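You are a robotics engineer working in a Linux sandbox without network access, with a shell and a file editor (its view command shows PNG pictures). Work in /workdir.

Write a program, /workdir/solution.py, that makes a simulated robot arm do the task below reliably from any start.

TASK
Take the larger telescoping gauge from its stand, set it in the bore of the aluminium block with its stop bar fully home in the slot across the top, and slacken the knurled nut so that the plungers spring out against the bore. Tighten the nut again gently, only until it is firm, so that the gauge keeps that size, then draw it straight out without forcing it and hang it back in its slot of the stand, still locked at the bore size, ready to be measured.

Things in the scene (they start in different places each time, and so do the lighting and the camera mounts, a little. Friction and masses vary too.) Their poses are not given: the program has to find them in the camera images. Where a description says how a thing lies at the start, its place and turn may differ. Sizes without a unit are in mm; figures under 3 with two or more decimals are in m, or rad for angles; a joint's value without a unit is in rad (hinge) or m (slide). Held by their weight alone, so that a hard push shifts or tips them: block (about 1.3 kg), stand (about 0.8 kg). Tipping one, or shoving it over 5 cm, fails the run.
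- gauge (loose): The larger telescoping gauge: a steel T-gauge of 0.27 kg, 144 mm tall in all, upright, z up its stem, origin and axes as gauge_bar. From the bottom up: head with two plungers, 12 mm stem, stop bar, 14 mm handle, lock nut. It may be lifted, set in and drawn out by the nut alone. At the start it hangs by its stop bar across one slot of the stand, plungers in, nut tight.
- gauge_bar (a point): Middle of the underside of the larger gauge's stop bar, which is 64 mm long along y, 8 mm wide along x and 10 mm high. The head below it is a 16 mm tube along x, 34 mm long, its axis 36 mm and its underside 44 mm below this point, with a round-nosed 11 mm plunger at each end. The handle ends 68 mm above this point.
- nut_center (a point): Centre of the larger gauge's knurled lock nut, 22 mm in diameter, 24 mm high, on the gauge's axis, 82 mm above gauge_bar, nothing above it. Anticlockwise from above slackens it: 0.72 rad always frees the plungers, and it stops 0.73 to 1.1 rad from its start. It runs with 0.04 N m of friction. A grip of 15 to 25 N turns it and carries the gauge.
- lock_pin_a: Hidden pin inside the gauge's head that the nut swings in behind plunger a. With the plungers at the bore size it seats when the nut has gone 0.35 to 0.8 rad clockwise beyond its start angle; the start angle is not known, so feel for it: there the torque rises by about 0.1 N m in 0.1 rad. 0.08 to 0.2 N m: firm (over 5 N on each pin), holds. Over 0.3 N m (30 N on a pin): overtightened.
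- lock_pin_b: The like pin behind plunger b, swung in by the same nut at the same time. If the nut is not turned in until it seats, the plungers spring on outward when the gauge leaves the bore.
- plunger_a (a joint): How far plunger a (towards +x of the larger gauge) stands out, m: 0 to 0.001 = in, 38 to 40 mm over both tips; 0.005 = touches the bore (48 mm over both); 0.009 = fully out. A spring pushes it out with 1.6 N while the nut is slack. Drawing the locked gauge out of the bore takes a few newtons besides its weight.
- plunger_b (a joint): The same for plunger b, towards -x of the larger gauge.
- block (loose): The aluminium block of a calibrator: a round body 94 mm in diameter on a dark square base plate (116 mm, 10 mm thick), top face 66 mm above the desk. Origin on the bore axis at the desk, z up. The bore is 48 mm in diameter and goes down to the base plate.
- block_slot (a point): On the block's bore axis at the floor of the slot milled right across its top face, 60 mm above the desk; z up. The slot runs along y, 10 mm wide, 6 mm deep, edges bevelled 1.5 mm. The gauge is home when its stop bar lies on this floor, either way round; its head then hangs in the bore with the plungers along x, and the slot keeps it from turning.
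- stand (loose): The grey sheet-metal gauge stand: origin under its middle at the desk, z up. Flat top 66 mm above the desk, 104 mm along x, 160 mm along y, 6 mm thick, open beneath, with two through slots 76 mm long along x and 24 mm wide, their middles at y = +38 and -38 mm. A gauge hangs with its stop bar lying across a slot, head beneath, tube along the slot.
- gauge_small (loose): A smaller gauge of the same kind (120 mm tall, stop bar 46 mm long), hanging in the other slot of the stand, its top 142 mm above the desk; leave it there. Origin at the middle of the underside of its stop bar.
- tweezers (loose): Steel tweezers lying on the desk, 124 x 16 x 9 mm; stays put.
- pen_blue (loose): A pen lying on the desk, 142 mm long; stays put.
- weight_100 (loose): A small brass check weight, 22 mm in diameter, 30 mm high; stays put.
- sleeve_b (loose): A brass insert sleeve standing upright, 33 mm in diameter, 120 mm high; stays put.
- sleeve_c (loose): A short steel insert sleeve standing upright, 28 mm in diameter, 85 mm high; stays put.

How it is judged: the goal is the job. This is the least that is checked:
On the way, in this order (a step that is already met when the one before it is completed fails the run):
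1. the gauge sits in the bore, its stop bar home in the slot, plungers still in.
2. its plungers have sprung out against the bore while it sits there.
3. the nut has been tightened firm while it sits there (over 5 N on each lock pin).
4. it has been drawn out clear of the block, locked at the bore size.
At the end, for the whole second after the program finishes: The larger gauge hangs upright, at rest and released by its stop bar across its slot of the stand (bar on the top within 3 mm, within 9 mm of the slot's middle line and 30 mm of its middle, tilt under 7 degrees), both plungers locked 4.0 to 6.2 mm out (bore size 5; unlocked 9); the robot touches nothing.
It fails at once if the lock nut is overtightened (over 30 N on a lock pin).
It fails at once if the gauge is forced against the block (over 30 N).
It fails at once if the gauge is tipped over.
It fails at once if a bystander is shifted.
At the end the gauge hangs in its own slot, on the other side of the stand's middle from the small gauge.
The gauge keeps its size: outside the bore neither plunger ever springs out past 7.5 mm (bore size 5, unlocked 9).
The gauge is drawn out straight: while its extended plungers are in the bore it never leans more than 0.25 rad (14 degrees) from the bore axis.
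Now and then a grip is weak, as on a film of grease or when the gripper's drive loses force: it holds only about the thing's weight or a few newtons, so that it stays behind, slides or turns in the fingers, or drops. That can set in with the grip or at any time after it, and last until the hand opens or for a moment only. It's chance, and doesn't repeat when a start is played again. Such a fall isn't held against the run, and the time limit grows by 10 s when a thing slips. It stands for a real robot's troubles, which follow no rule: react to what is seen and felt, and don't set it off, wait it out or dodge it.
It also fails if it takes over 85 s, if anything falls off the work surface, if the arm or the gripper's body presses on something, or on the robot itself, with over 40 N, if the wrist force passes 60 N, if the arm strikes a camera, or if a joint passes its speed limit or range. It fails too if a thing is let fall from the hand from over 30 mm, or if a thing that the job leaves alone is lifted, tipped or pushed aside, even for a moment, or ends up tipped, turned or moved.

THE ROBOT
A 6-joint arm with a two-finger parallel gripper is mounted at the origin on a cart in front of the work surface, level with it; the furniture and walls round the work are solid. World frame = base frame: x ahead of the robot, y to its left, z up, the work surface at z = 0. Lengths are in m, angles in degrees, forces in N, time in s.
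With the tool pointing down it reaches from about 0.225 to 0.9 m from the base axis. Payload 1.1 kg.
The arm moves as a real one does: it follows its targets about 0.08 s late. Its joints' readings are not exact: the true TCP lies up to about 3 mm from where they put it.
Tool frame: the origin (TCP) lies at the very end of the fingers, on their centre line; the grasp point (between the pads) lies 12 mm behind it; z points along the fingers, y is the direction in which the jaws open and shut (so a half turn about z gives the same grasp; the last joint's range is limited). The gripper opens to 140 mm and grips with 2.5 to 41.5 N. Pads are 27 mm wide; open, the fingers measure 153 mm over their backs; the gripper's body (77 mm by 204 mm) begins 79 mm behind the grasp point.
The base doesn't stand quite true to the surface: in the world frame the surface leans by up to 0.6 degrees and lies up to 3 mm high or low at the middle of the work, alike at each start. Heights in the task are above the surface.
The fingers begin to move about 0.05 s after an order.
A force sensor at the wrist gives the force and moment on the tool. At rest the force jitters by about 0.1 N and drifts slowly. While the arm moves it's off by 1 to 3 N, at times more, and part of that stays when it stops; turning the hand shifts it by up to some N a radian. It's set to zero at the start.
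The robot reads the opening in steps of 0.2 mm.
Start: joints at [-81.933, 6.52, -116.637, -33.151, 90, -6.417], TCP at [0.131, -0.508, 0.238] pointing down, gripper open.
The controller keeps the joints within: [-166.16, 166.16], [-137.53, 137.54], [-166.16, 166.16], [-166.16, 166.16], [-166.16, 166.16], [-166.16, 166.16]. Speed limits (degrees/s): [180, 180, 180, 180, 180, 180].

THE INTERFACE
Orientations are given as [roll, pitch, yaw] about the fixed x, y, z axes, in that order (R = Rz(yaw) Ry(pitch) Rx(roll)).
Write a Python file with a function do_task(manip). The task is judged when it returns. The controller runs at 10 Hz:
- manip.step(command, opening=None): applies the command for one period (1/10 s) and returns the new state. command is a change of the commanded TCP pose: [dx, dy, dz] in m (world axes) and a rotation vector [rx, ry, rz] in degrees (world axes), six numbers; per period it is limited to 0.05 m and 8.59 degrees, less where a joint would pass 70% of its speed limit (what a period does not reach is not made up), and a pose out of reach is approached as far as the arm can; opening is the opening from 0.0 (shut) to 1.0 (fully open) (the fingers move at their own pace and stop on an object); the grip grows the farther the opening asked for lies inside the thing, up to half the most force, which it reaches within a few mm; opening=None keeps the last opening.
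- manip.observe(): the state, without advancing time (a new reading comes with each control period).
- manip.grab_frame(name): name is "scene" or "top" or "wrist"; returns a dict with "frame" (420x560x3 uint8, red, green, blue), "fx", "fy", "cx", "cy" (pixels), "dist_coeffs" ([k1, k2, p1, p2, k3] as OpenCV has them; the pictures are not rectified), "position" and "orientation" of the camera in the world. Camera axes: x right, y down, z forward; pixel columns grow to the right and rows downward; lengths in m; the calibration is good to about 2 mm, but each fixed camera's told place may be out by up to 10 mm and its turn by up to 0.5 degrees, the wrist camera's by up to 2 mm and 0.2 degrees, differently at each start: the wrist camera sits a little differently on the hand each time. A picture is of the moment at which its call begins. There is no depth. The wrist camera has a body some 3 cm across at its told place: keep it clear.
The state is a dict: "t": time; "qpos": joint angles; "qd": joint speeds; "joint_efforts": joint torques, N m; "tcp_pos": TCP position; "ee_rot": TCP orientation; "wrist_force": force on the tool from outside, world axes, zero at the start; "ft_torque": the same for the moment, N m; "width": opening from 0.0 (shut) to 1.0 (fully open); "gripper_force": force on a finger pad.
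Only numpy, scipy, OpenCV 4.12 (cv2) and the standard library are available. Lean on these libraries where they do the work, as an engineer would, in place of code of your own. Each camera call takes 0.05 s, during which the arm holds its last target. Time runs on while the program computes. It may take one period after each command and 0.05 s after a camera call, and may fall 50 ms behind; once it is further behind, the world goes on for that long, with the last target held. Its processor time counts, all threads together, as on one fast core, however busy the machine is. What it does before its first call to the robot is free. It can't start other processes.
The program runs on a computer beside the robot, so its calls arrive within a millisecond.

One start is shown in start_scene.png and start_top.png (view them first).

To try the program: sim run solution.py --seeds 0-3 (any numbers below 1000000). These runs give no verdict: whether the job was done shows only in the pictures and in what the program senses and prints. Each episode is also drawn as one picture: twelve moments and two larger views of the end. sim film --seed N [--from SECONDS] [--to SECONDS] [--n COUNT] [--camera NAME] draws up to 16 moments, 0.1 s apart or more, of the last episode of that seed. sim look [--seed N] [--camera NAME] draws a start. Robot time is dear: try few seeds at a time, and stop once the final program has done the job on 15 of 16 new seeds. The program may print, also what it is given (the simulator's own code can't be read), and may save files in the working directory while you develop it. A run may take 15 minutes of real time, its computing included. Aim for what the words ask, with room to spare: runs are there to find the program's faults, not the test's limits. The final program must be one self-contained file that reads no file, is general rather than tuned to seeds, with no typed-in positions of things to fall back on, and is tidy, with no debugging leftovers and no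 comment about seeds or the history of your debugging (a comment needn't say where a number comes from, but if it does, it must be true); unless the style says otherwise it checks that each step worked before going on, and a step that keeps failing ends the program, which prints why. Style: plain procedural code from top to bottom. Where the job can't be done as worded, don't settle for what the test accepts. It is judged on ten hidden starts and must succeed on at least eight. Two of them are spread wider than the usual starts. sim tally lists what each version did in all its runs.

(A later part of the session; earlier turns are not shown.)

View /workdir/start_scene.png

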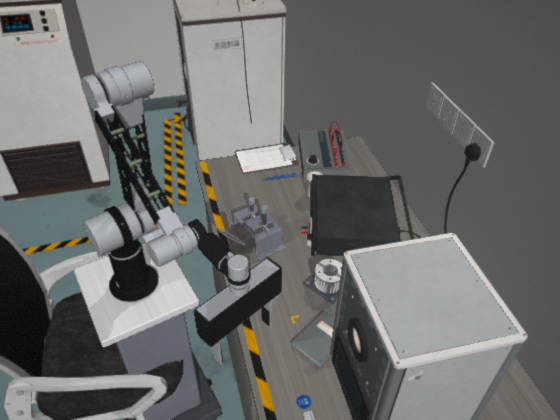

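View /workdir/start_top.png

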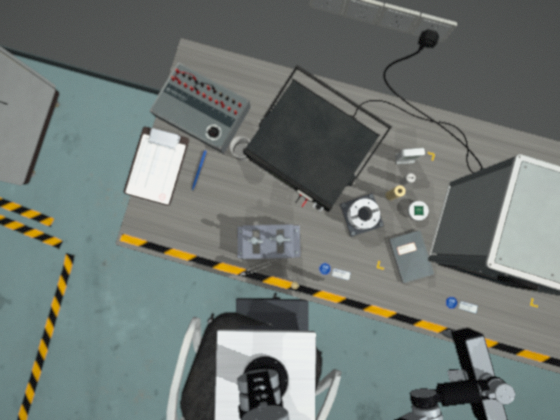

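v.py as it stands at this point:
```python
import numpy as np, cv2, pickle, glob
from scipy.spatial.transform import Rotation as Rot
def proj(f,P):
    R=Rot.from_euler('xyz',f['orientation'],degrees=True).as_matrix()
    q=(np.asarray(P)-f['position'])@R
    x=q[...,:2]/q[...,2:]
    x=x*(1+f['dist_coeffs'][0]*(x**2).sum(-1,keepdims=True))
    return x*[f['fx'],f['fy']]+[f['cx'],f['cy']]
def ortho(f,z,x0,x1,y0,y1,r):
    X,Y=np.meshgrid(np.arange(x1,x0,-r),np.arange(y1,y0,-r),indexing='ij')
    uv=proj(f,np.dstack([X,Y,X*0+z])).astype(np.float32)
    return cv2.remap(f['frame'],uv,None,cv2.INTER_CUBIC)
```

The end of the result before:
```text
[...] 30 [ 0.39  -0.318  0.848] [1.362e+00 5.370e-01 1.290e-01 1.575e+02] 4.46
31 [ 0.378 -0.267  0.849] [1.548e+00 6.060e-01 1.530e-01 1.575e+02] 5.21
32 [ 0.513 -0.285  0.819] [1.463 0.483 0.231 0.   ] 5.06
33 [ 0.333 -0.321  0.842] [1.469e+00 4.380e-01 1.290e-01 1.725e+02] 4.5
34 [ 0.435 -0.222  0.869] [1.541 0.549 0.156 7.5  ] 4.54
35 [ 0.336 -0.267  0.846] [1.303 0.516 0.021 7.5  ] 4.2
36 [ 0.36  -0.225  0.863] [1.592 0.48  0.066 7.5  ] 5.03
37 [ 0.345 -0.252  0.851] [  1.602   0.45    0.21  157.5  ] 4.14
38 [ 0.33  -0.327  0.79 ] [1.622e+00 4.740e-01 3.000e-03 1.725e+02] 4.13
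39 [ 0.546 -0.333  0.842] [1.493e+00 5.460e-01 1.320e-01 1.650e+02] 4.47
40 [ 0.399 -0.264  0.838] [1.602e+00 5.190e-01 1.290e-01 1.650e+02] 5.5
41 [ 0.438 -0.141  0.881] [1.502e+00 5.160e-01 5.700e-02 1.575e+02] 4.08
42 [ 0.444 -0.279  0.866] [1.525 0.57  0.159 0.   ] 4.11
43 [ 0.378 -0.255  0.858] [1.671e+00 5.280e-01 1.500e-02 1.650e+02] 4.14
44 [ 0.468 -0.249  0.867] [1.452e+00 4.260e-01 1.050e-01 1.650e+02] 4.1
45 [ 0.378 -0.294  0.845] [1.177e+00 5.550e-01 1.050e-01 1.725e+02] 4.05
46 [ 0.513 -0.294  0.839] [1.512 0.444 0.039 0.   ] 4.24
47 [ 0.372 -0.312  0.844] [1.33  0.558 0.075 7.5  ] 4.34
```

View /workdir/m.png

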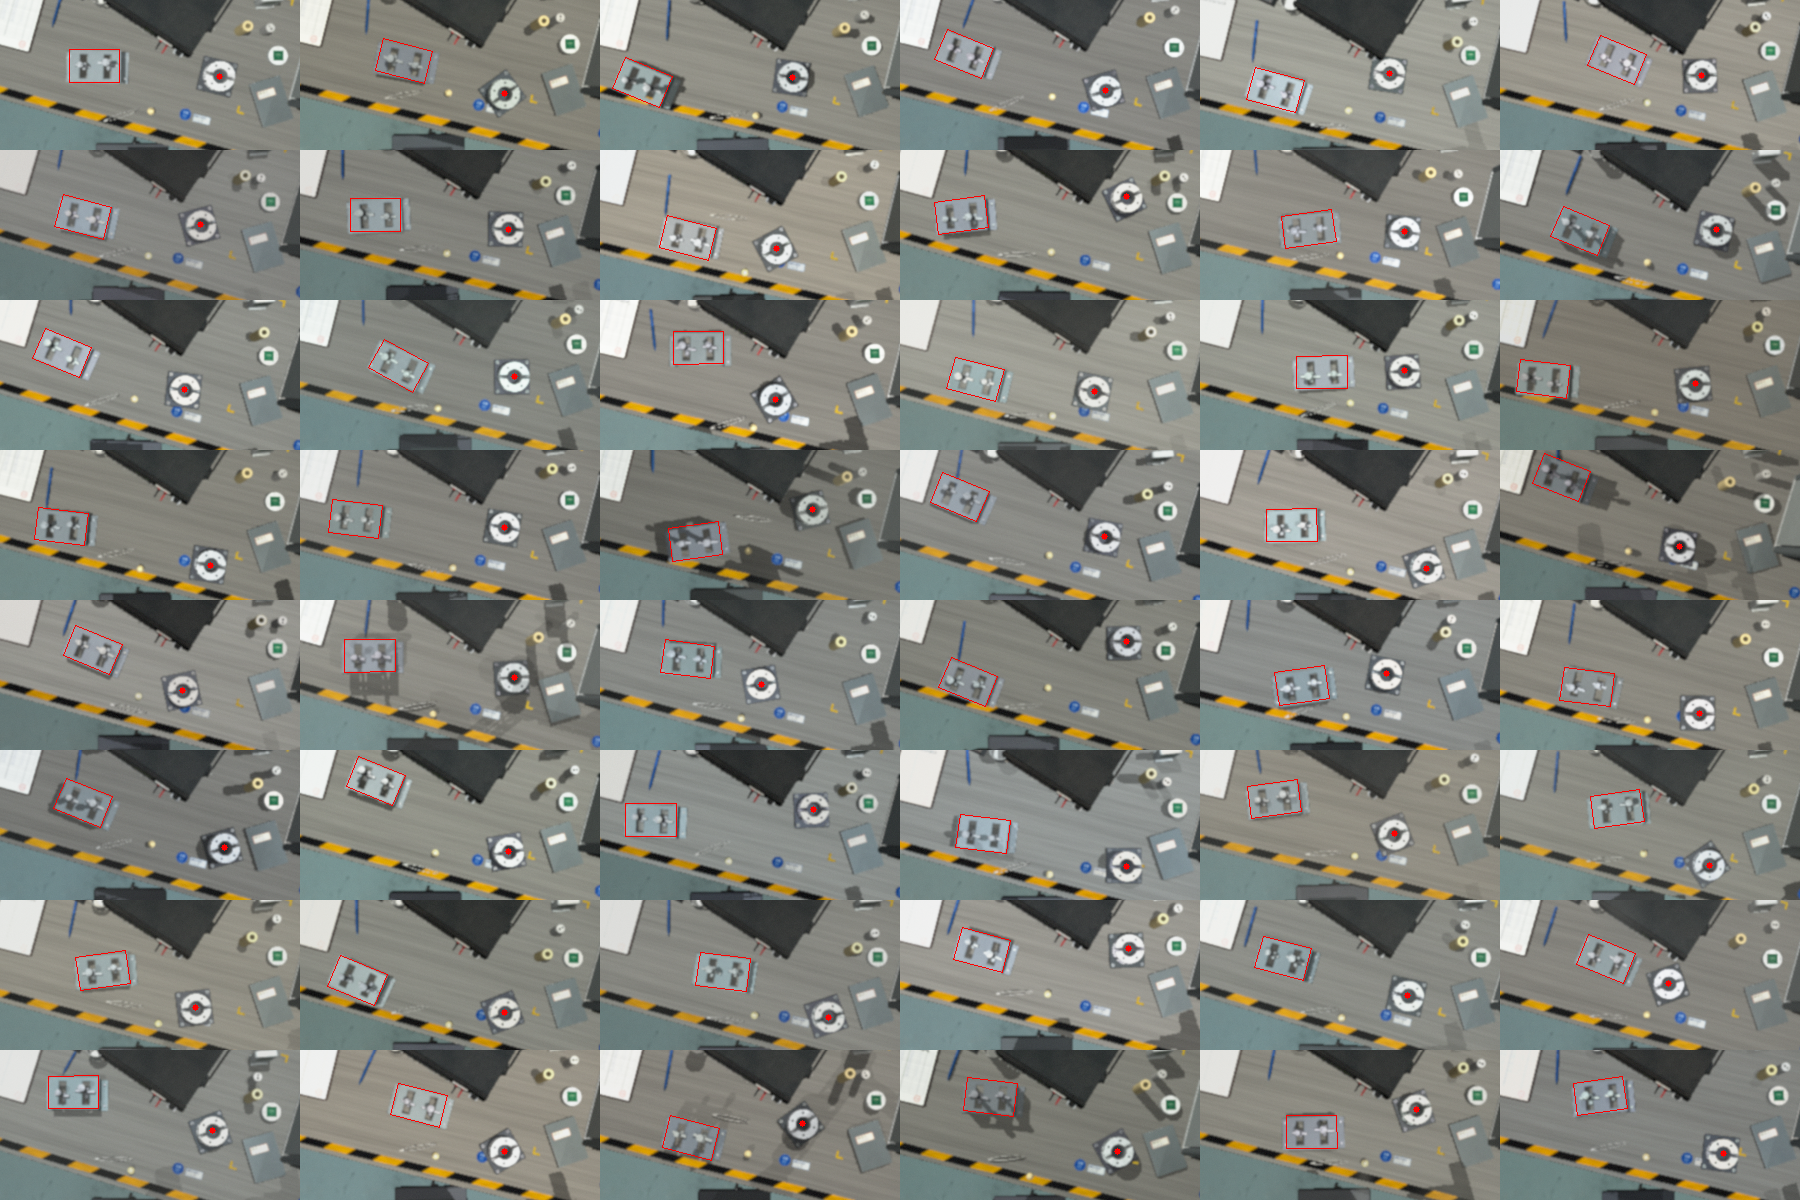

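```bash
cd /workdir; cat > base.py <<'E'
import numpy as np, cv2, pickle, time
from scipy import fft
from scipy.spatial.transform import Rotation as Rot
def project(f,P):
    R=Rot.from_euler('xyz',f['orientation'],degrees=True).as_matrix()
    q=(np.asarray(P)-f['position'])@R
    x=q[...,:2]/q[...,2:]
    x=x*(1+f['dist_coeffs'][0]*(x**2).sum(-1,keepdims=True))
    return x*[f['fx'],f['fy']]+[f['cx'],f['cy']]
def mt(img,t,mask):
    m=mask.astype(np.float32); t=((t-t[mask].mean())*m).astype(np.float32); t/=np.linalg.norm(t)
    c=lambda a,k: cv2.matchTemplate(a,k,cv2.TM_CCORR)
    var=c(img*img,m)-c(img,m)**2/m.sum()
    return c(img,t)/np.sqrt(np.maximum(var,0)+4*m.sum())
def coarse(f):
    r=.004; n=26
    xs=np.arange(.12,.85,r); ys=np.arange(-.6,.55,r)
    X,Y=np.meshgrid(xs,ys,indexing='ij')
    im=cv2.remap(f['frame'],project(f,np.dstack([X,Y,X*0+.066])).astype(np.float32),None,cv2.INTER_LINEAR).astype(np.float32)
    g=im.mean(2); ch=np.clip(100*(im[...,2]-im[...,0])/(g+20),-12,8); g-=g.mean()
    a,b=np.mgrid[-n:n+1,-n:n+1]*r; rad=np.hypot(a,b)
    sb=mt(g,((rad>.024)&(rad<.047))*1.,rad<.058)
    i,j=np.unravel_index(sb.argmax(),sb.shape); blk=(xs[i+n],ys[j+n],sb.max())
    best=(0,)
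    for yaw in np.radians(np.arange(-90,90,10)):
        u=abs(a*np.cos(yaw)+b*np.sin(yaw)); v=abs(-a*np.sin(yaw)+b*np.cos(yaw))
        slot=(u<.038)&(abs(v-.038)<.012); top=(u<.052)&(v<.08)
        s=mt(g,1.*~slot,(u<.048)&(v<.074)&(u>.012))+mt(ch,1.*(top&~slot),(u<.068)&(v<.08))
        if s.max()>best[0]:
            i,j=np.unravel_index(s.argmax(),s.shape); best=(s.max(),xs[i+n],ys[j+n],np.degrees(yaw))
    return blk,best
def down(yaw): return Rot.from_euler('xyz',[180,0,yaw],degrees=True)
class A: pass
def init(m):
    s=m.observe(); A.m=m; A.p=s['tcp_pos'].copy(); A.R=Rot.from_euler('xyz',s['ee_rot'],degrees=True); A.log=[]
def step(p,R,op=None):
    s=A.m.step(np.r_[p-A.p,(R*A.R.inv()).as_rotvec(degrees=True)],op); A.p=np.array(p,float); A.R=R
    A.log.append(dict(s,cp=A.p,cr=R.as_euler('xyz',degrees=True))); return s
def move(p,yaw,v=.3,w=60,op=None,settle=3):
    p=np.array(p,float); p0=A.p.copy(); R0=A.R; rv=(down(yaw)*R0.inv()).as_rotvec()
    n=int(np.ceil(max(3,15*np.linalg.norm(p-p0)/v,15*np.degrees(np.linalg.norm(rv))/w)))
    for k in range(1,n+1):
        u=k/n;u=u*u*(3-2*u); s=step(p0+u*(p-p0),Rot.from_rotvec(rv*u)*R0,op)
    for k in range(settle): s=step(A.p,A.R,op)
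    return s
E
cat base.py > probe1.py; cat >> probe1.py <<'E'
def do_task(m):
    top=m.grab_frame('top'); init(m); blk,st=coarse(top); print(blk,st,m.observe()['t'])
    V=[]
    def look(tag,p,yaw):
        s=move(p,yaw); f=m.grab_frame('wrist'); V.append((tag,f,s)); print(tag,round(s['t'],1),np.round((s['tcp_pos']-A.p)*1e3,2),np.round(s['ee_rot'],2),np.round(s['qpos'],1),np.round(s['wrist_force'],2),np.round(s['ft_torque'],3))
    move([.27,-.3,.25],-40,settle=0)
    look('b',[blk[0],blk[1],.18],-40)
    look('b',[blk[0],blk[1],.18],30)
    move([blk[0],blk[1],.23],30,settle=0)
    look('s',[st[1],st[2],.23],st[3])
    look('s',[st[1],st[2],.19],st[3]+70)
    y=np.radians(st[3])
    for sg in (1,-1): look('s',[st[1]-sg*.038*np.sin(y),st[2]+sg*.038*np.cos(y),.19],st[3])
    pickle.dump(dict(V=V,blk=blk,st=st,log=A.log,top=top),open('/workdir/d/p1_%d.pkl'%int(blk[0]*1e3*1000+st[2]*1000),'wb'))
E
sim run probe1.py --seeds 0,23,45; ls d pics
```

```text
seed 0: ran (14.11 s, 0.06 s of it while the program computed)
  peaks (forces smoothed over 0.04 s; joint_speed as a share of its limit): {'wrist_N': 1.7, 'joint_speed': 0.34}
  printed:
    (np.float64(0.4840000000000003), np.float64(-0.2919999999999997), np.float32(0.8522415)) (np.float32(1.5844266), np.float64(0.5160000000000003), np.float64(0.10400000000000065), np.float64(0.0)) 0.1083
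    b 2.9 [-0.01 -0.58  0.59] [ 1.7999e+02 -1.0000e-01 -3.9990e+01] [ -37.1   16.3 -115.   -41.5   90.     2.9] [-0.58 -0.19 -0.1 ] [-0.006  0.024  0.004]
    b 5.1 [ 0.29 -0.66  0.98] [ 1.7994e+02 -1.3000e-01  3.0020e+01] [ -37.1   16.3 -115.   -41.4   90.1  -67.2] [-1.21 -0.98 -0.28] [-0.02   0.043  0.007]
    s 7.7 [-0.14 -0.8   0.61] [ 1.7999e+02 -1.0000e-01 -1.0000e-02] [   4.9    7.3 -117.2  -34.6   90.     4.9] [-0.97 -0.41 -0.08] [-0.008  0.023 -0.002]
    s 9.9 [ 0.19 -0.53  0.85] [ 1.7998e+02 -1.1000e-01  7.0030e+01] [   4.9   11.  -120.3  -41.3   90.1  -65.1] [-1.02 -1.64  0.07] [-0.042  0.055  0.014]
    s 12.0 [ 0.08 -1.01  0.66] [ 1.8e+02 -1.3e-01 -3.0e-02] [   9.    12.  -119.   -41.1   90.     9. ] [-0.87 -0.76 -0.27] [-0.017  0.037  0.   ]
    s 12.8 [ 0.29 -1.05  0.62] [ 1.7997e+02 -9.0000e-02 -3.0000e-02] [   0.7   10.3 -121.2  -41.6   90.     0.7] [-1.04 -0.3   0.11] [0.005 0.036 0.006]
seed 23: ran (14.05 s)
  peaks (forces smoothed over 0.04 s; joint_speed as a share of its limit): {'wrist_N': 1.65, 'joint_speed': 0.36}
  printed:
    (np.float64(0.39600000000000024), np.float64(-0.20799999999999963), np.float32(0.866963)) (np.float32(1.5555785), np.float64(0.6120000000000004), np.float64(0.18000000000000071), np.float64(-20.0)) 0.05
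    b 2.5 [-0.02 -0.45  0.59] [ 1.7999e+02 -1.0000e-01 -3.9980e+01] [ -35.3    2.6 -132.3  -45.    90.     4.7] [-0.13  0.27 -0.23] [ 0.008 -0.004  0.013]
    b 4.7 [ 0.2  -0.84  0.96] [ 1.7994e+02 -1.3000e-01  3.0000e+01] [ -35.4    2.6 -132.2  -45.    90.1  -65.4] [-1.05  0.55 -0.1 ] [ 0.005 -0.008  0.036]
    s 7.7 [-0.13 -0.97  0.03] [ 1.7996e+02 -6.0000e-02 -2.0020e+01] [ 11.1  20.5 -99.8 -30.3  89.9  31.1] [-0.39  0.34 -0.1 ] [-0.006 -0.003  0.012]
    s 9.8 [ 0.15 -0.41  1.12] [ 1.7996e+02 -1.4000e-01  5.0030e+01] [  11.1   23.3 -102.6  -36.    90.1  -39. ] [-1.09  0.18  0.18] [0.021 0.004 0.022]
    s 11.9 [ 0.08 -0.97  0.55] [ 1.7999e+02 -1.1000e-01 -2.0020e+01] [ 13.9  25.9 -98.6 -34.5  89.9  33.9] [-0.47  0.34 -0.03] [-0.016 -0.008  0.022]
    s 12.7 [ 0.17 -1.06  0.88] [ 1.7997e+02 -1.3000e-01 -2.0030e+01] [   8.    20.9 -106.2  -37.3   89.9   28. ] [-0.35  0.42 -0.08] [-0.003  0.001  0.037]
seed 45: ran (14.02 s, 0.07 s of it while the program computed)
  peaks (forces smoothed over 0.04 s; joint_speed as a share of its limit): {'wrist_N': 1.66, 'joint_speed': 0.34}
  printed:
    (np.float64(0.40800000000000025), np.float64(-0.3119999999999997), np.float32(0.8348429)) (np.float32(1.1136134), np.float64(0.5880000000000004), np.float64(0.09200000000000064), np.float64(0.0)) 0.1167
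    b 2.5 [-0.17 -0.44  0.78] [ 1.800e+02 -1.100e-01 -3.999e+01] [ -44.    10.6 -122.9  -43.5   90.    -4. ] [-0.09 -0.37  0.04] [-0.003 -0.005  0.016]
    b 4.7 [ 0.32 -0.73  1.22] [ 1.7991e+02 -1.3000e-01  3.0020e+01] [ -44.    10.6 -122.8  -43.5   90.1  -74.1] [-0.51  0.17  0.02] [ 0.014 -0.009  0.035]
    s 7.6 [-0.19 -0.78  0.32] [ 1.7999e+02 -7.0000e-02 -1.0000e-02] [   3.2   15.5 -106.8  -32.4   90.     3.2] [-0.54  0.06  0.12] [ 0.016 -0.01   0.003]
    s 9.8 [ 0.17 -0.31  1.02] [ 1.7997e+02 -1.2000e-01  7.0050e+01] [   3.2   18.7 -109.6  -38.3   90.1  -66.9] [-0.39  0.14  0.3 ] [0.035 0.006 0.011]
    s 11.9 [ 0.07 -1.05  0.6 ] [ 1.8e+02 -1.2e-01 -3.0e-02] [   6.8   19.4 -108.6  -38.1   90.     6.8] [-0.5   0.09 -0.1 ] [ 0.011 -0.011  0.024]
    s 12.7 [ 0.24 -1.1   0.52] [ 1.7998e+02 -9.0000e-02 -3.0000e-02] [  -0.6   18.2 -110.4  -38.7   90.    -0.5] [-0.31  0.34 -0.08] [ 0.006 -0.014  0.017]
seed 0 drawn, picture: /workdir/pics/film_5_0.png
seed 23 drawn, picture: /workdir/pics/film_5_23.png
seed 45 drawn, picture: /workdir/pics/film_5_45.png
3 run
d:
p0_17992162386.pkl
p0_17992162389.pkl
p1_396180.pkl
p1_408092.pkl
p1_484104.pkl

pics:
film_5_0.png
film_5_23.png
film_5_45.png
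look_1.png
look_2.png
look_3.png
look_4.png
look_5.png
look_6.png
look_7.png
look_8.png
```

```bash
cd /workdir; python3 -c "
from v import *
o=[]
for p in sorted(glob.glob('d/p1*')):
    d=pickle.load(open(p,'rb'))
    o.append(np.vstack([d['V'][i][1]['frame'] for i in (0,2,3,4)]))
cv2.imwrite('m.png',np.hstack(o)[...,::-1])
L=d['log']
for s in L[20:52]: print(round(s['t'],1),np.round((s['tcp_pos']-s['cp'])*1e3,2),np.round(s['wrist_force'],2),np.round(s['ft_torque'],3),round(s['ee_rot'][2]-s['cr'][2],2),round(s['joint_efforts'][5],3))
"
```

View /workdir/m.png

```text
2.2 [-17.46  -1.11   5.12] [-2.61 -0.5   0.15] [-0.003  0.018  0.012] 0.02 0.131
2.3 [-15.39  -0.92   4.16] [-0.91  1.37  1.53] [0.004 0.01  0.007] 0.04 0.14
2.4 [-12.29  -0.69   2.87] [ 0.6   0.01 -0.47] [-0.005 -0.019  0.008] 0.05 0.153
2.5 [-8.18 -0.44  1.28] [-1.15 -0.85 -1.29] [ 0.007 -0.011  0.003] 0.07 0.127
2.6 [-3.04 -0.31 -0.17] [-0.27 -0.25 -0.64] [-0.005 -0.035  0.002] 0.06 0.132
2.7 [-0.15 -0.42 -0.23] [-0.6   0.27 -0.36] [0.011 0.011 0.01 ] 0.03 0.136
2.8 [-0.05 -0.54  0.18] [-0.6   0.05 -0.19] [-0.003  0.014  0.006] 0.01 0.124
2.9 [-0.01 -0.58  0.59] [-0.58 -0.19 -0.1 ] [-0.006  0.024  0.004] 0.01 0.145
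3.1 [-0.   -0.58  0.69] [-0.57 -0.01  0.13] [ 0.016  0.023 -0.005] -0.41 -0.111
3.2 [ 0.   -0.58  0.7 ] [-0.88 -0.15 -0.49] [ 0.     0.013 -0.004] -1.11 -0.158
3.3 [ 0.   -0.58  0.7 ] [-0.22  0.01  0.12] [-0.002  0.025 -0.003] -1.79 -0.167
3.4 [-0.   -0.58  0.69] [-0.76 -0.82 -0.41] [0.012 0.032 0.002] -2.39 -0.176
3.5 [-0.   -0.58  0.69] [-0.77 -0.02  0.11] [-0.015  0.02   0.001] -2.89 -0.182
3.6 [-0.   -0.58  0.69] [-0.34 -1.24 -0.59] [-0.003  0.031 -0.008] -3.29 -0.154
3.7 [-0.   -0.58  0.69] [-1.62 -0.51 -0.79] [0.003 0.039 0.002] -3.59 -0.167
3.8 [ 0.   -0.58  0.69] [-0.48 -0.45  0.48] [-0.007  0.032 -0.008] -3.79 -0.185
3.9 [ 0.03 -0.54  0.7 ] [-0.66 -0.24 -0.22] [-0.004  0.018 -0.003] -3.9 -0.171
4.0 [ 0.06 -0.51  0.7 ] [-1.38  0.31 -0.46] [0.013 0.03  0.005] -3.91 -0.164
4.1 [ 0.14 -0.51  0.76] [-0.89 -0.95  0.98] [-0.001  0.031  0.012] -3.82 -0.164
4.2 [ 0.24 -0.54  0.84] [-0.92 -2.45 -0.53] [-0.014  0.035  0.013] -3.63 -0.158
4.3 [ 0.29 -0.54  0.88] [-0.92 -1.44  0.79] [-0.004  0.033 -0.007] -3.35 -0.139
4.4 [ 0.35 -0.54  0.93] [-1.4  -0.83 -0.79] [-0.017  0.033  0.015] -2.97 -0.151
4.5 [ 0.4  -0.55  0.96] [-0.53 -0.28 -0.81] [-0.006  0.03   0.006] -2.49 -0.15
4.6 [ 0.44 -0.56  1.  ] [-0.73 -0.02 -0.58] [-0.025  0.041  0.003] -1.92 -0.146
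4.7 [ 0.47 -0.57  1.03] [-0.92 -1.36 -0.24] [-0.026  0.052  0.029] -1.25 -0.146
4.8 [ 0.52 -0.55  1.05] [-1.36 -1.2   0.03] [-0.026  0.046  0.027] -0.48 -0.119
4.9 [ 0.54 -0.5   1.06] [-1.11 -1.05 -0.2 ] [-0.005  0.066 -0.006] -0.01 -0.125
5.0 [ 0.41 -0.54  1.  ] [-1.17 -0.87 -0.07] [-0.007  0.038  0.013] 0.04 -0.147
5.1 [ 0.29 -0.66  0.98] [-1.21 -0.98 -0.28] [-0.02   0.043  0.007] 0.02 -0.101
5.2 [-0.78 -0.08 -9.78] [-0.94 -1.94 -2.18] [-0.021  0.042  0.015] 0.0 -0.118
5.3 [ -1.01   0.02 -18.47] [-0.51 -2.39 -2.64] [-0.02   0.033  0.008] -0.0 -0.139
5.4 [ 0.61 -1.2  -7.77] [-1.98  0.34 -0.64] [-0.019  0.013  0.013] -0.0 -0.126
```

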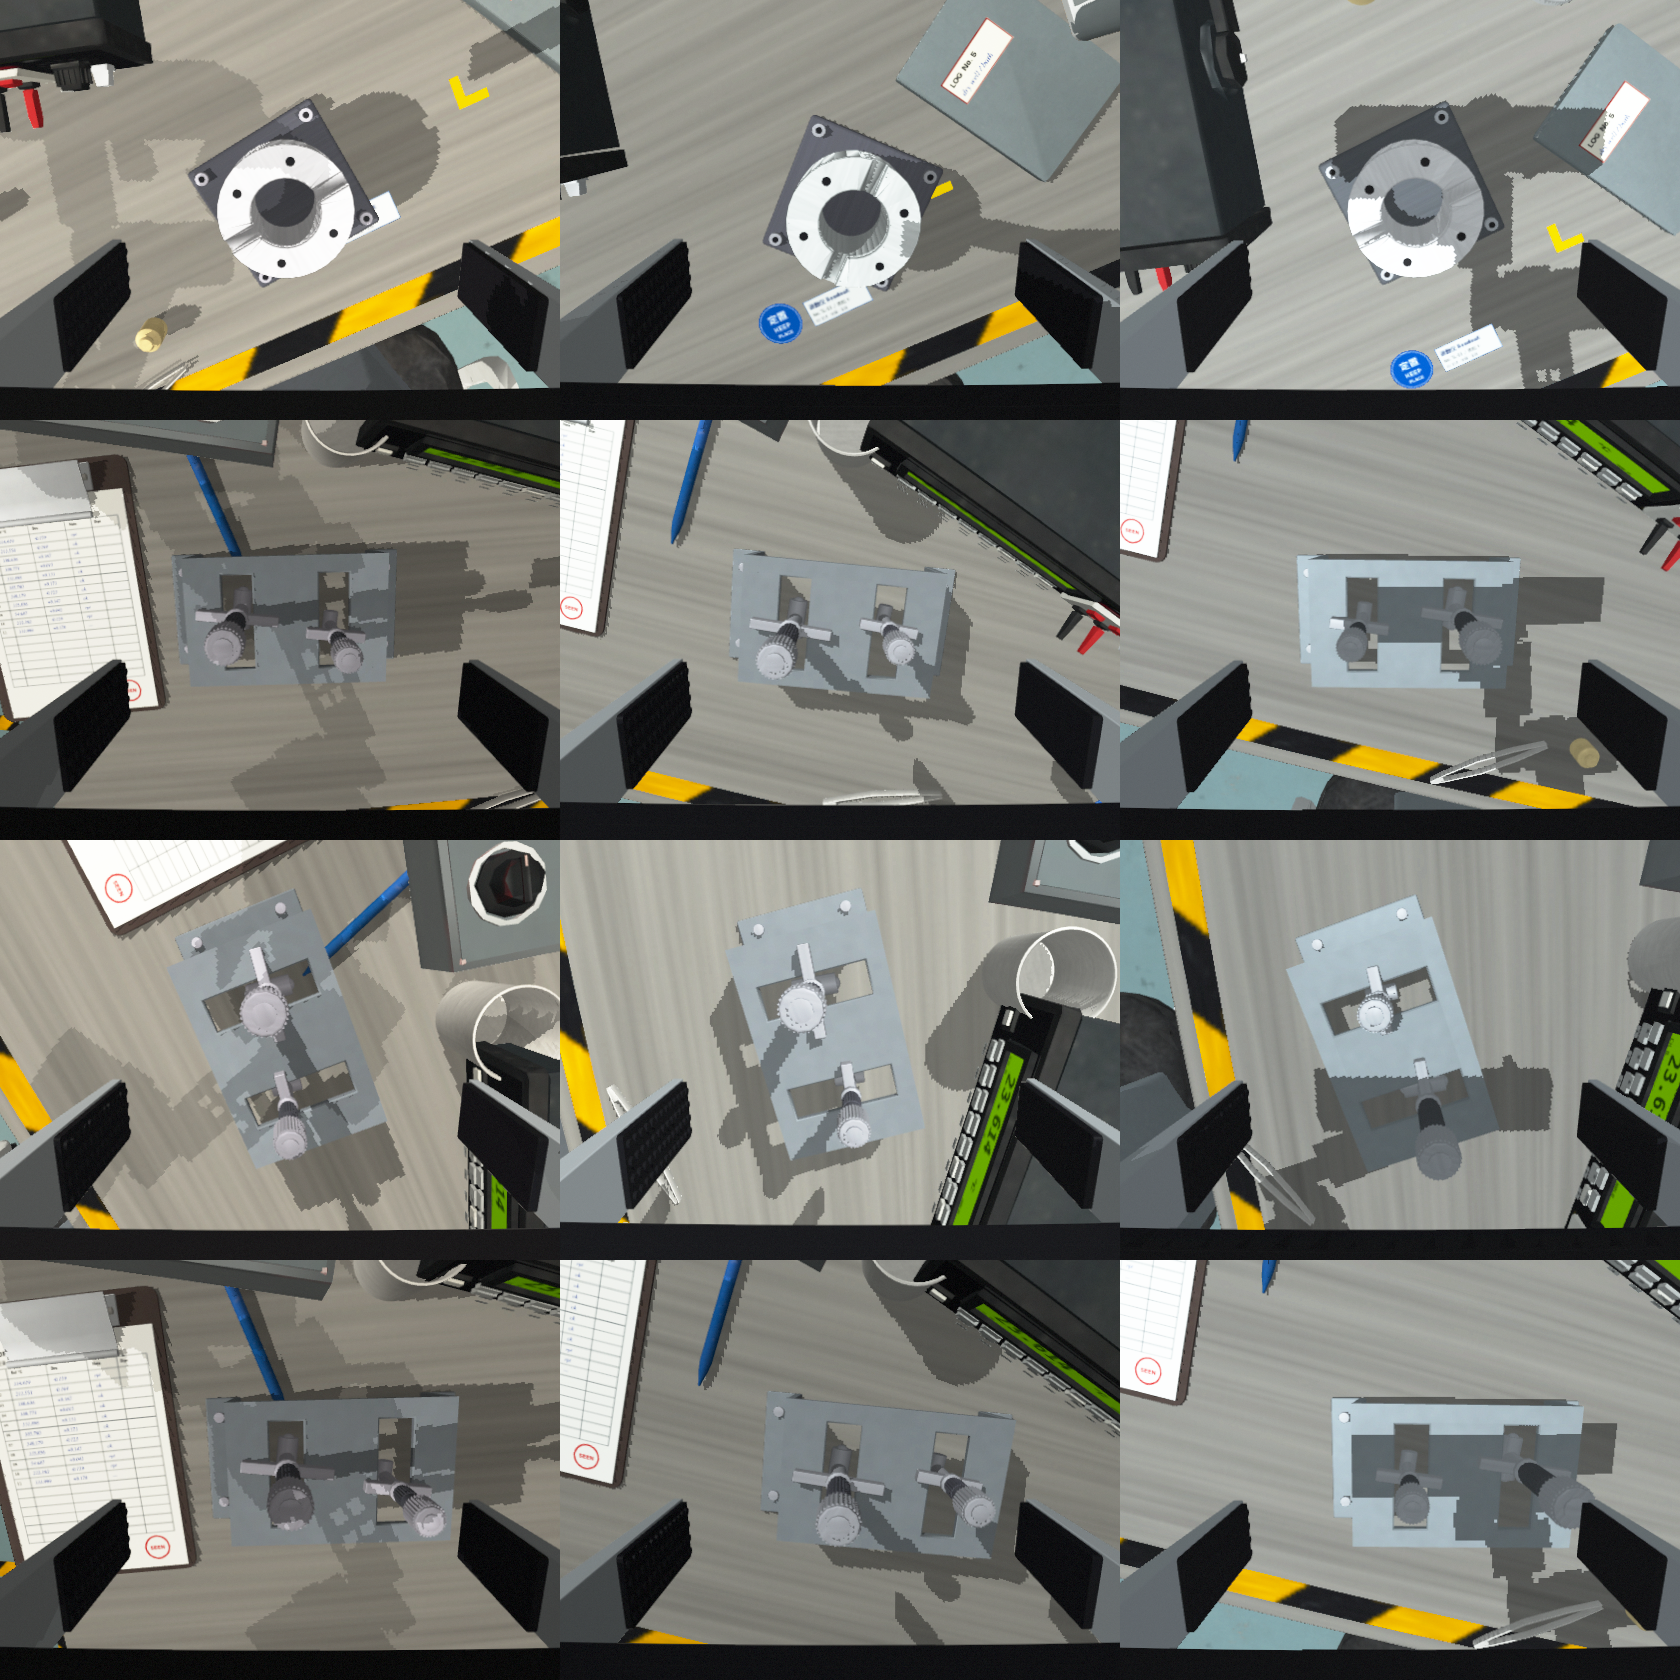

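```bash
cd /workdir; python3 -c "
from v import *
o=[]
for p in sorted(glob.glob('d/p1*')):
    d=pickle.load(open(p,'rb'))
    b=d['blk'];s=d['st']
    r=[ortho(d['V'][i][1],.066,b[0]-.075,b[0]+.075,b[1]-.075,b[1]+.075,.0003)[:500,:500] for i in (0,1)]
    im=cv2.resize(d['V'][2][1]['frame'][110:290,160:410],(694,500),interpolation=cv2.INTER_CUBIC)
    o.append(np.hstack(r+[im]))
cv2.imwrite('m.png',np.vstack(o)[...,::-1])
o=[]
for p in sorted(glob.glob('d/p1*')):
    d=pickle.load(open(p,'rb'));r=[]
    for i in (2,3,4):
        im=d['V'][i][1]['frame'][40:350,140:480].astype(np.float32)
        im=cv2.GaussianBlur(im,(0,0),.7)
        L=np.log(im+4); c=128+(L-L.mean(2,keepdims=True))*1200
        r.append(cv2.resize(np.clip(c,0,255).astype(np.uint8),None,fx=1.6,fy=1.6))
    o.append(np.hstack(r))
cv2.imwrite('m2.png',np.vstack(o)[...,::-1])
"
```

View /workdir/m.png

View /workdir/m2.png

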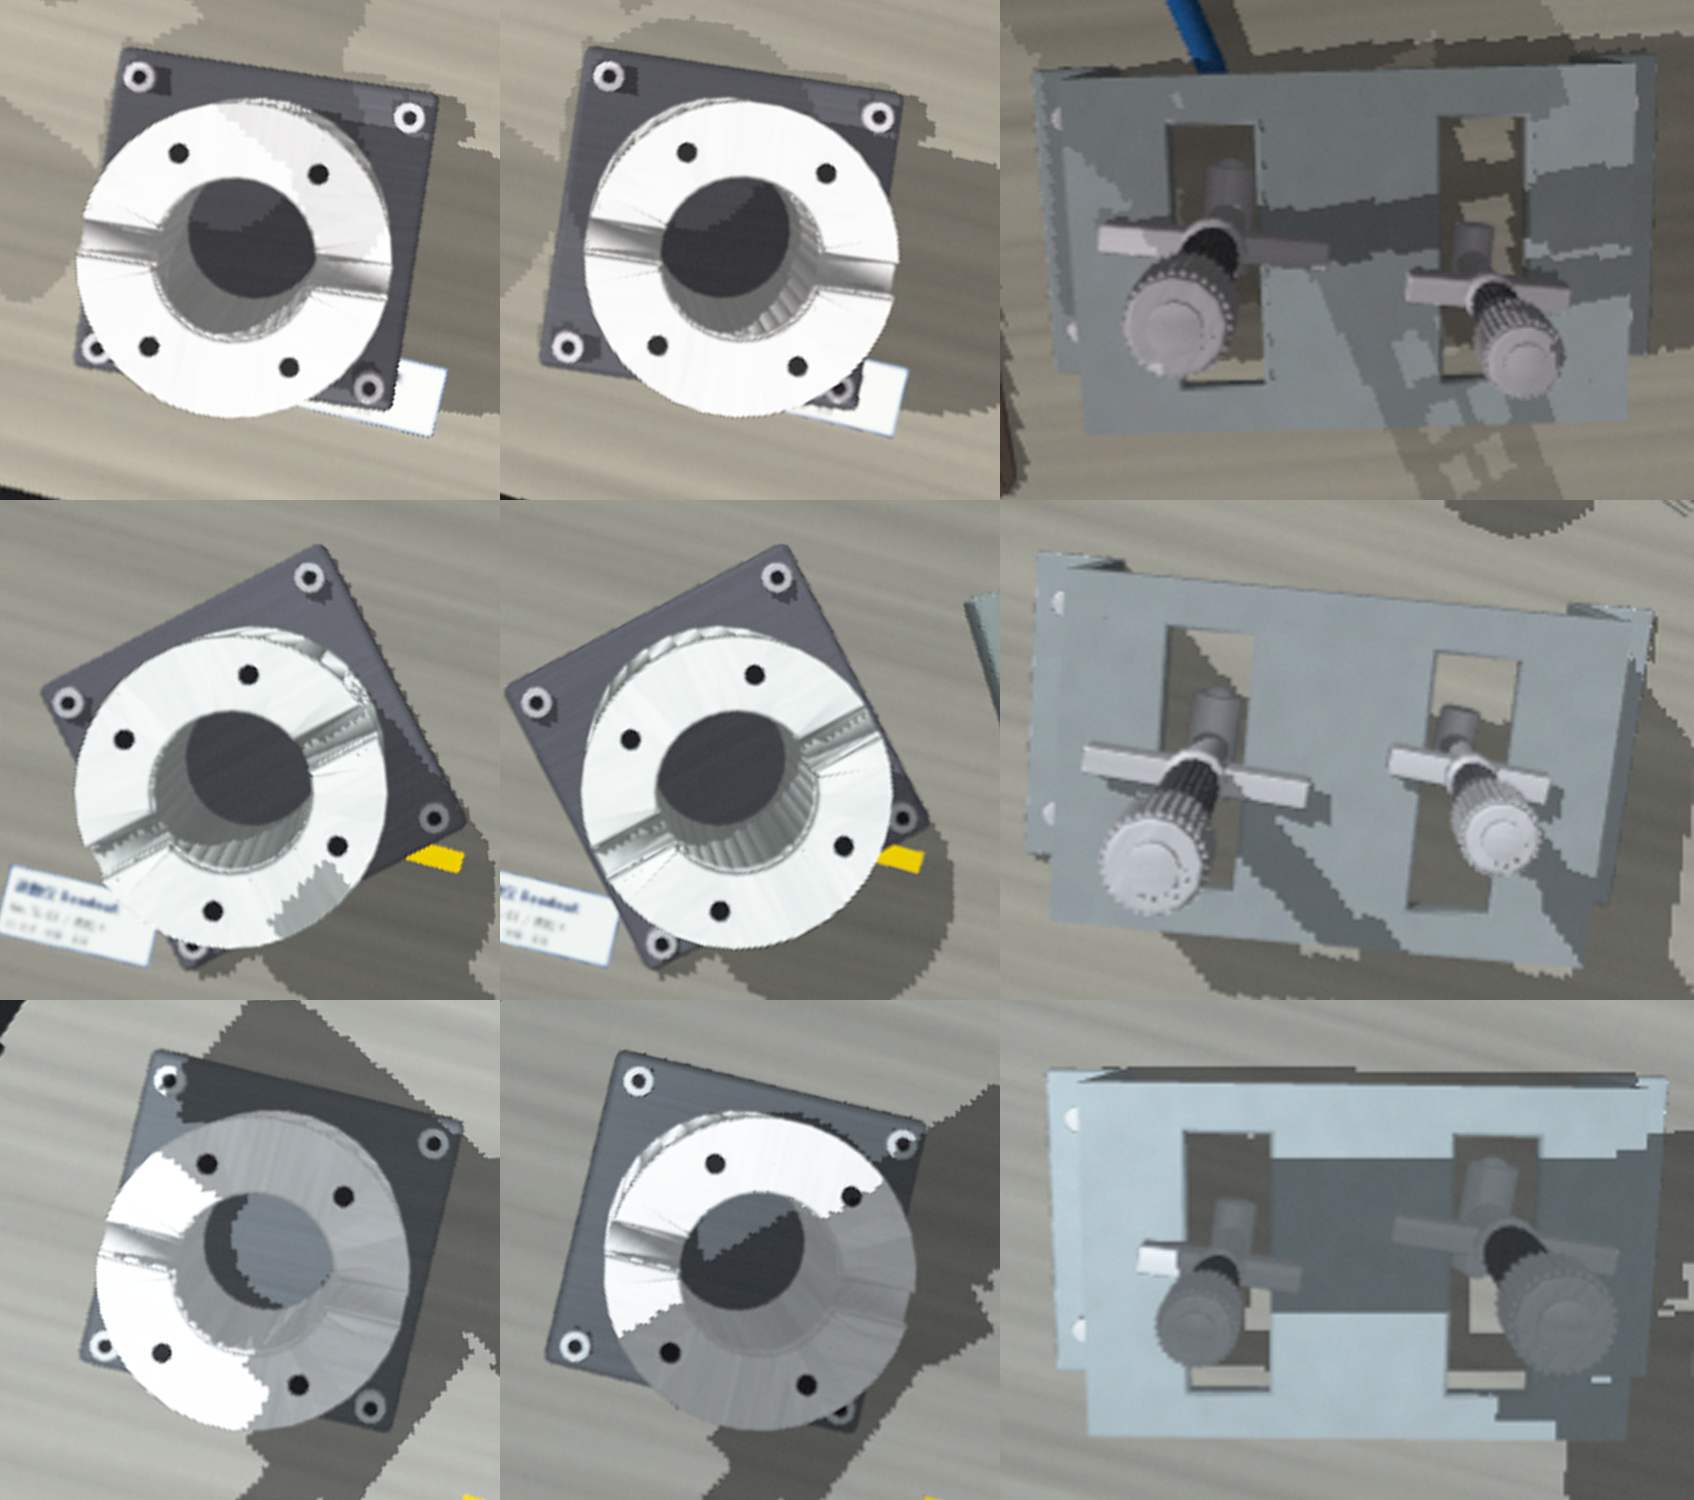

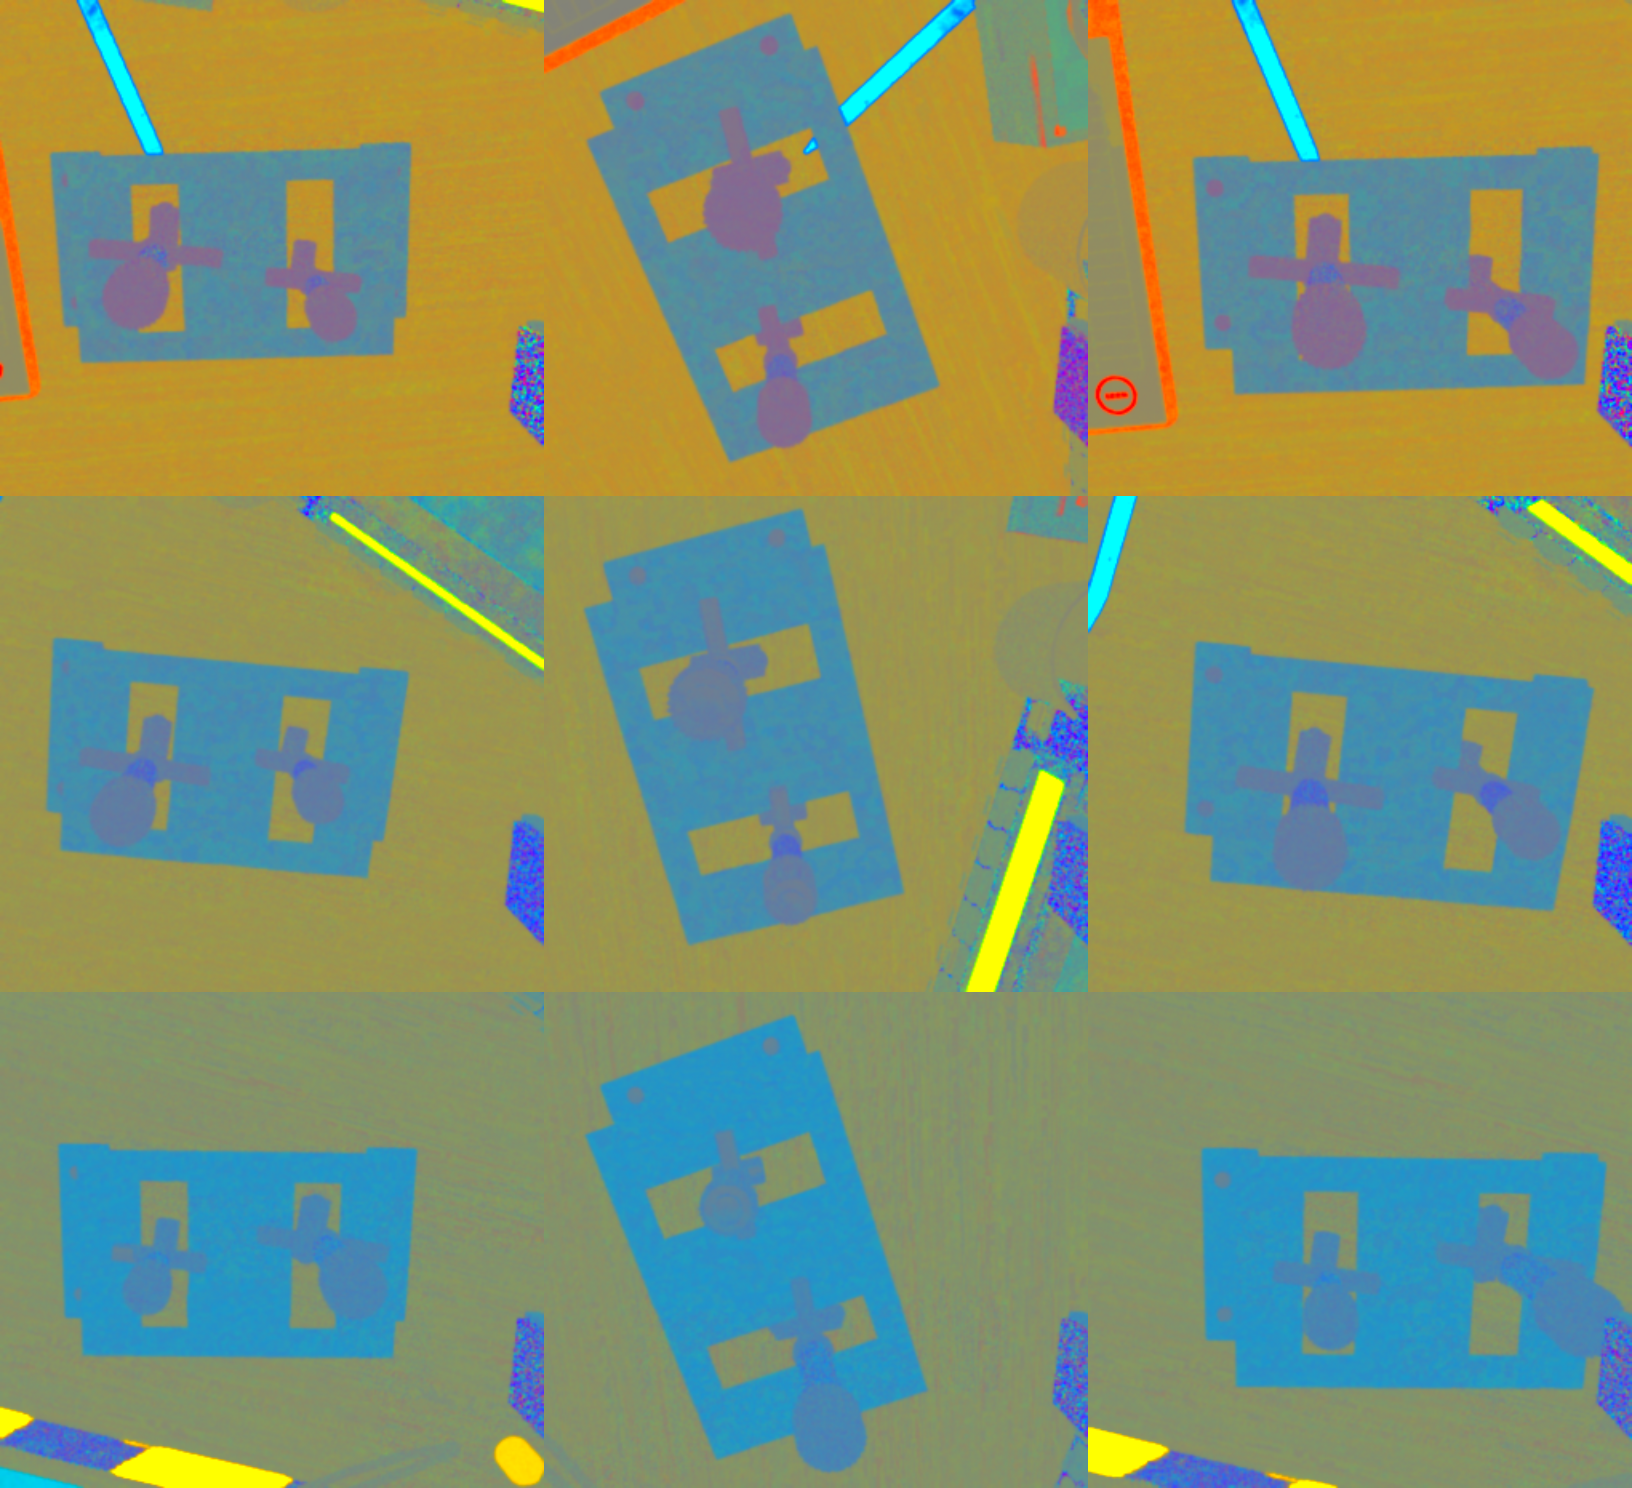

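```bash
cd /workdir; cat base.py > probe1.py; cat >> probe1.py <<'E'
def do_task(m):
    top=m.grab_frame('top'); init(m); blk,st=coarse(top); print(blk,st,m.observe()['t'])
    V=[]
    def look(tag,p,yaw):
        s=move(p,yaw,w=100); f=m.grab_frame('wrist'); V.append((tag,f,s))
    move([.27,-.3,.25],-70,settle=0)
    look('b',[blk[0],blk[1],.17],-80)
    look('b',[blk[0],blk[1],.17],-10)
    look('b',[blk[0],blk[1],.17],60)
    move([blk[0],blk[1],.23],40,settle=0)
    look('s',[st[1],st[2],.22],st[3])
    y=np.radians(st[3])
    for sg in (1,-1): look('s',[st[1]-sg*.038*np.sin(y),st[2]+sg*.038*np.cos(y),.19],st[3])
    pickle.dump(dict(V=V,blk=blk,st=st,log=A.log,top=top),open('/workdir/d/p2_%d.pkl'%int(blk[0]*1e3*1000+st[2]*1000),'wb'))
E
sim run probe1.py --seeds 1,5,27,29; python3 -c "
from v import *
o=[]
for p in sorted(glob.glob('d/p2*')):
    d=pickle.load(open(p,'rb'));r=[]
    r.append(d['V'][0][1]['frame'][40:350,100:440])
    for i in (3,4):
        im=d['V'][i][1]['frame'][40:350,120:460]; r.append(im); im=im.astype(np.float32)
        L=np.log(im+4); c=128+cv2.GaussianBlur(L-L.mean(2,keepdims=True),(0,0),.7)*1200
        r.append(np.clip(c,0,255).astype(np.uint8))
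    o.append(np.hstack(r))
cv2.imwrite('m2.png',np.vstack(o)[...,::-1])
"
```

View /workdir/m2.png

```text
seed 1: ran (10.7 s, 0.05 s of it while the program computed)
  peaks (forces smoothed over 0.04 s; joint_speed as a share of its limit): {'wrist_N': 1.48, 'joint_speed': 0.48}
  printed:
    (np.float64(0.38400000000000023), np.float64(-0.25199999999999967), np.float32(0.8291921)) (np.float32(1.4613979), np.float64(0.4920000000000003), np.float64(0.06400000000000061), np.float64(-10.0)) 0.1
seed 5: ran (10.7 s, 0.05 s of it while the program computed)
  peaks (forces smoothed over 0.04 s; joint_speed as a share of its limit): {'wrist_N': 1.49, 'joint_speed': 0.54}
  printed:
    (np.float64(0.4680000000000003), np.float64(-0.25199999999999967), np.float32(0.8485287)) (np.float32(1.4823315), np.float64(0.5240000000000004), np.float64(0.01600000000000057), np.float64(-20.0)) 0.1
seed 27: ran (12.7 s, 0.05 s of it while the program computed)
  peaks (forces smoothed over 0.04 s; joint_speed as a share of its limit): {'wrist_N': 1.55, 'joint_speed': 0.48}
  printed:
    (np.float64(0.5800000000000004), np.float64(-0.35599999999999976), np.float32(0.8216576)) (np.float32(1.3431275), np.float64(0.4320000000000003), np.float64(0.1600000000000007), np.float64(-20.0)) 0.1
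seed 29: ran (10.85 s)
  peaks (forces smoothed over 0.04 s; joint_speed as a share of its limit): {'wrist_N': 1.48, 'joint_speed': 0.48}
  printed:
    (np.float64(0.3640000000000002), np.float64(-0.23999999999999966), np.float32(0.86943966)) (np.float32(1.0255188), np.float64(0.4480000000000003), np.float64(0.12000000000000066), np.float64(-10.0)) 0.05
seed 1 drawn, picture: /workdir/pics/film_9_1.png
seed 5 drawn, picture: /workdir/pics/film_9_5.png
seed 27 drawn, picture: /workdir/pics/film_9_27.png
seed 29 drawn, picture: /workdir/pics/film_9_29.png
4 run
```

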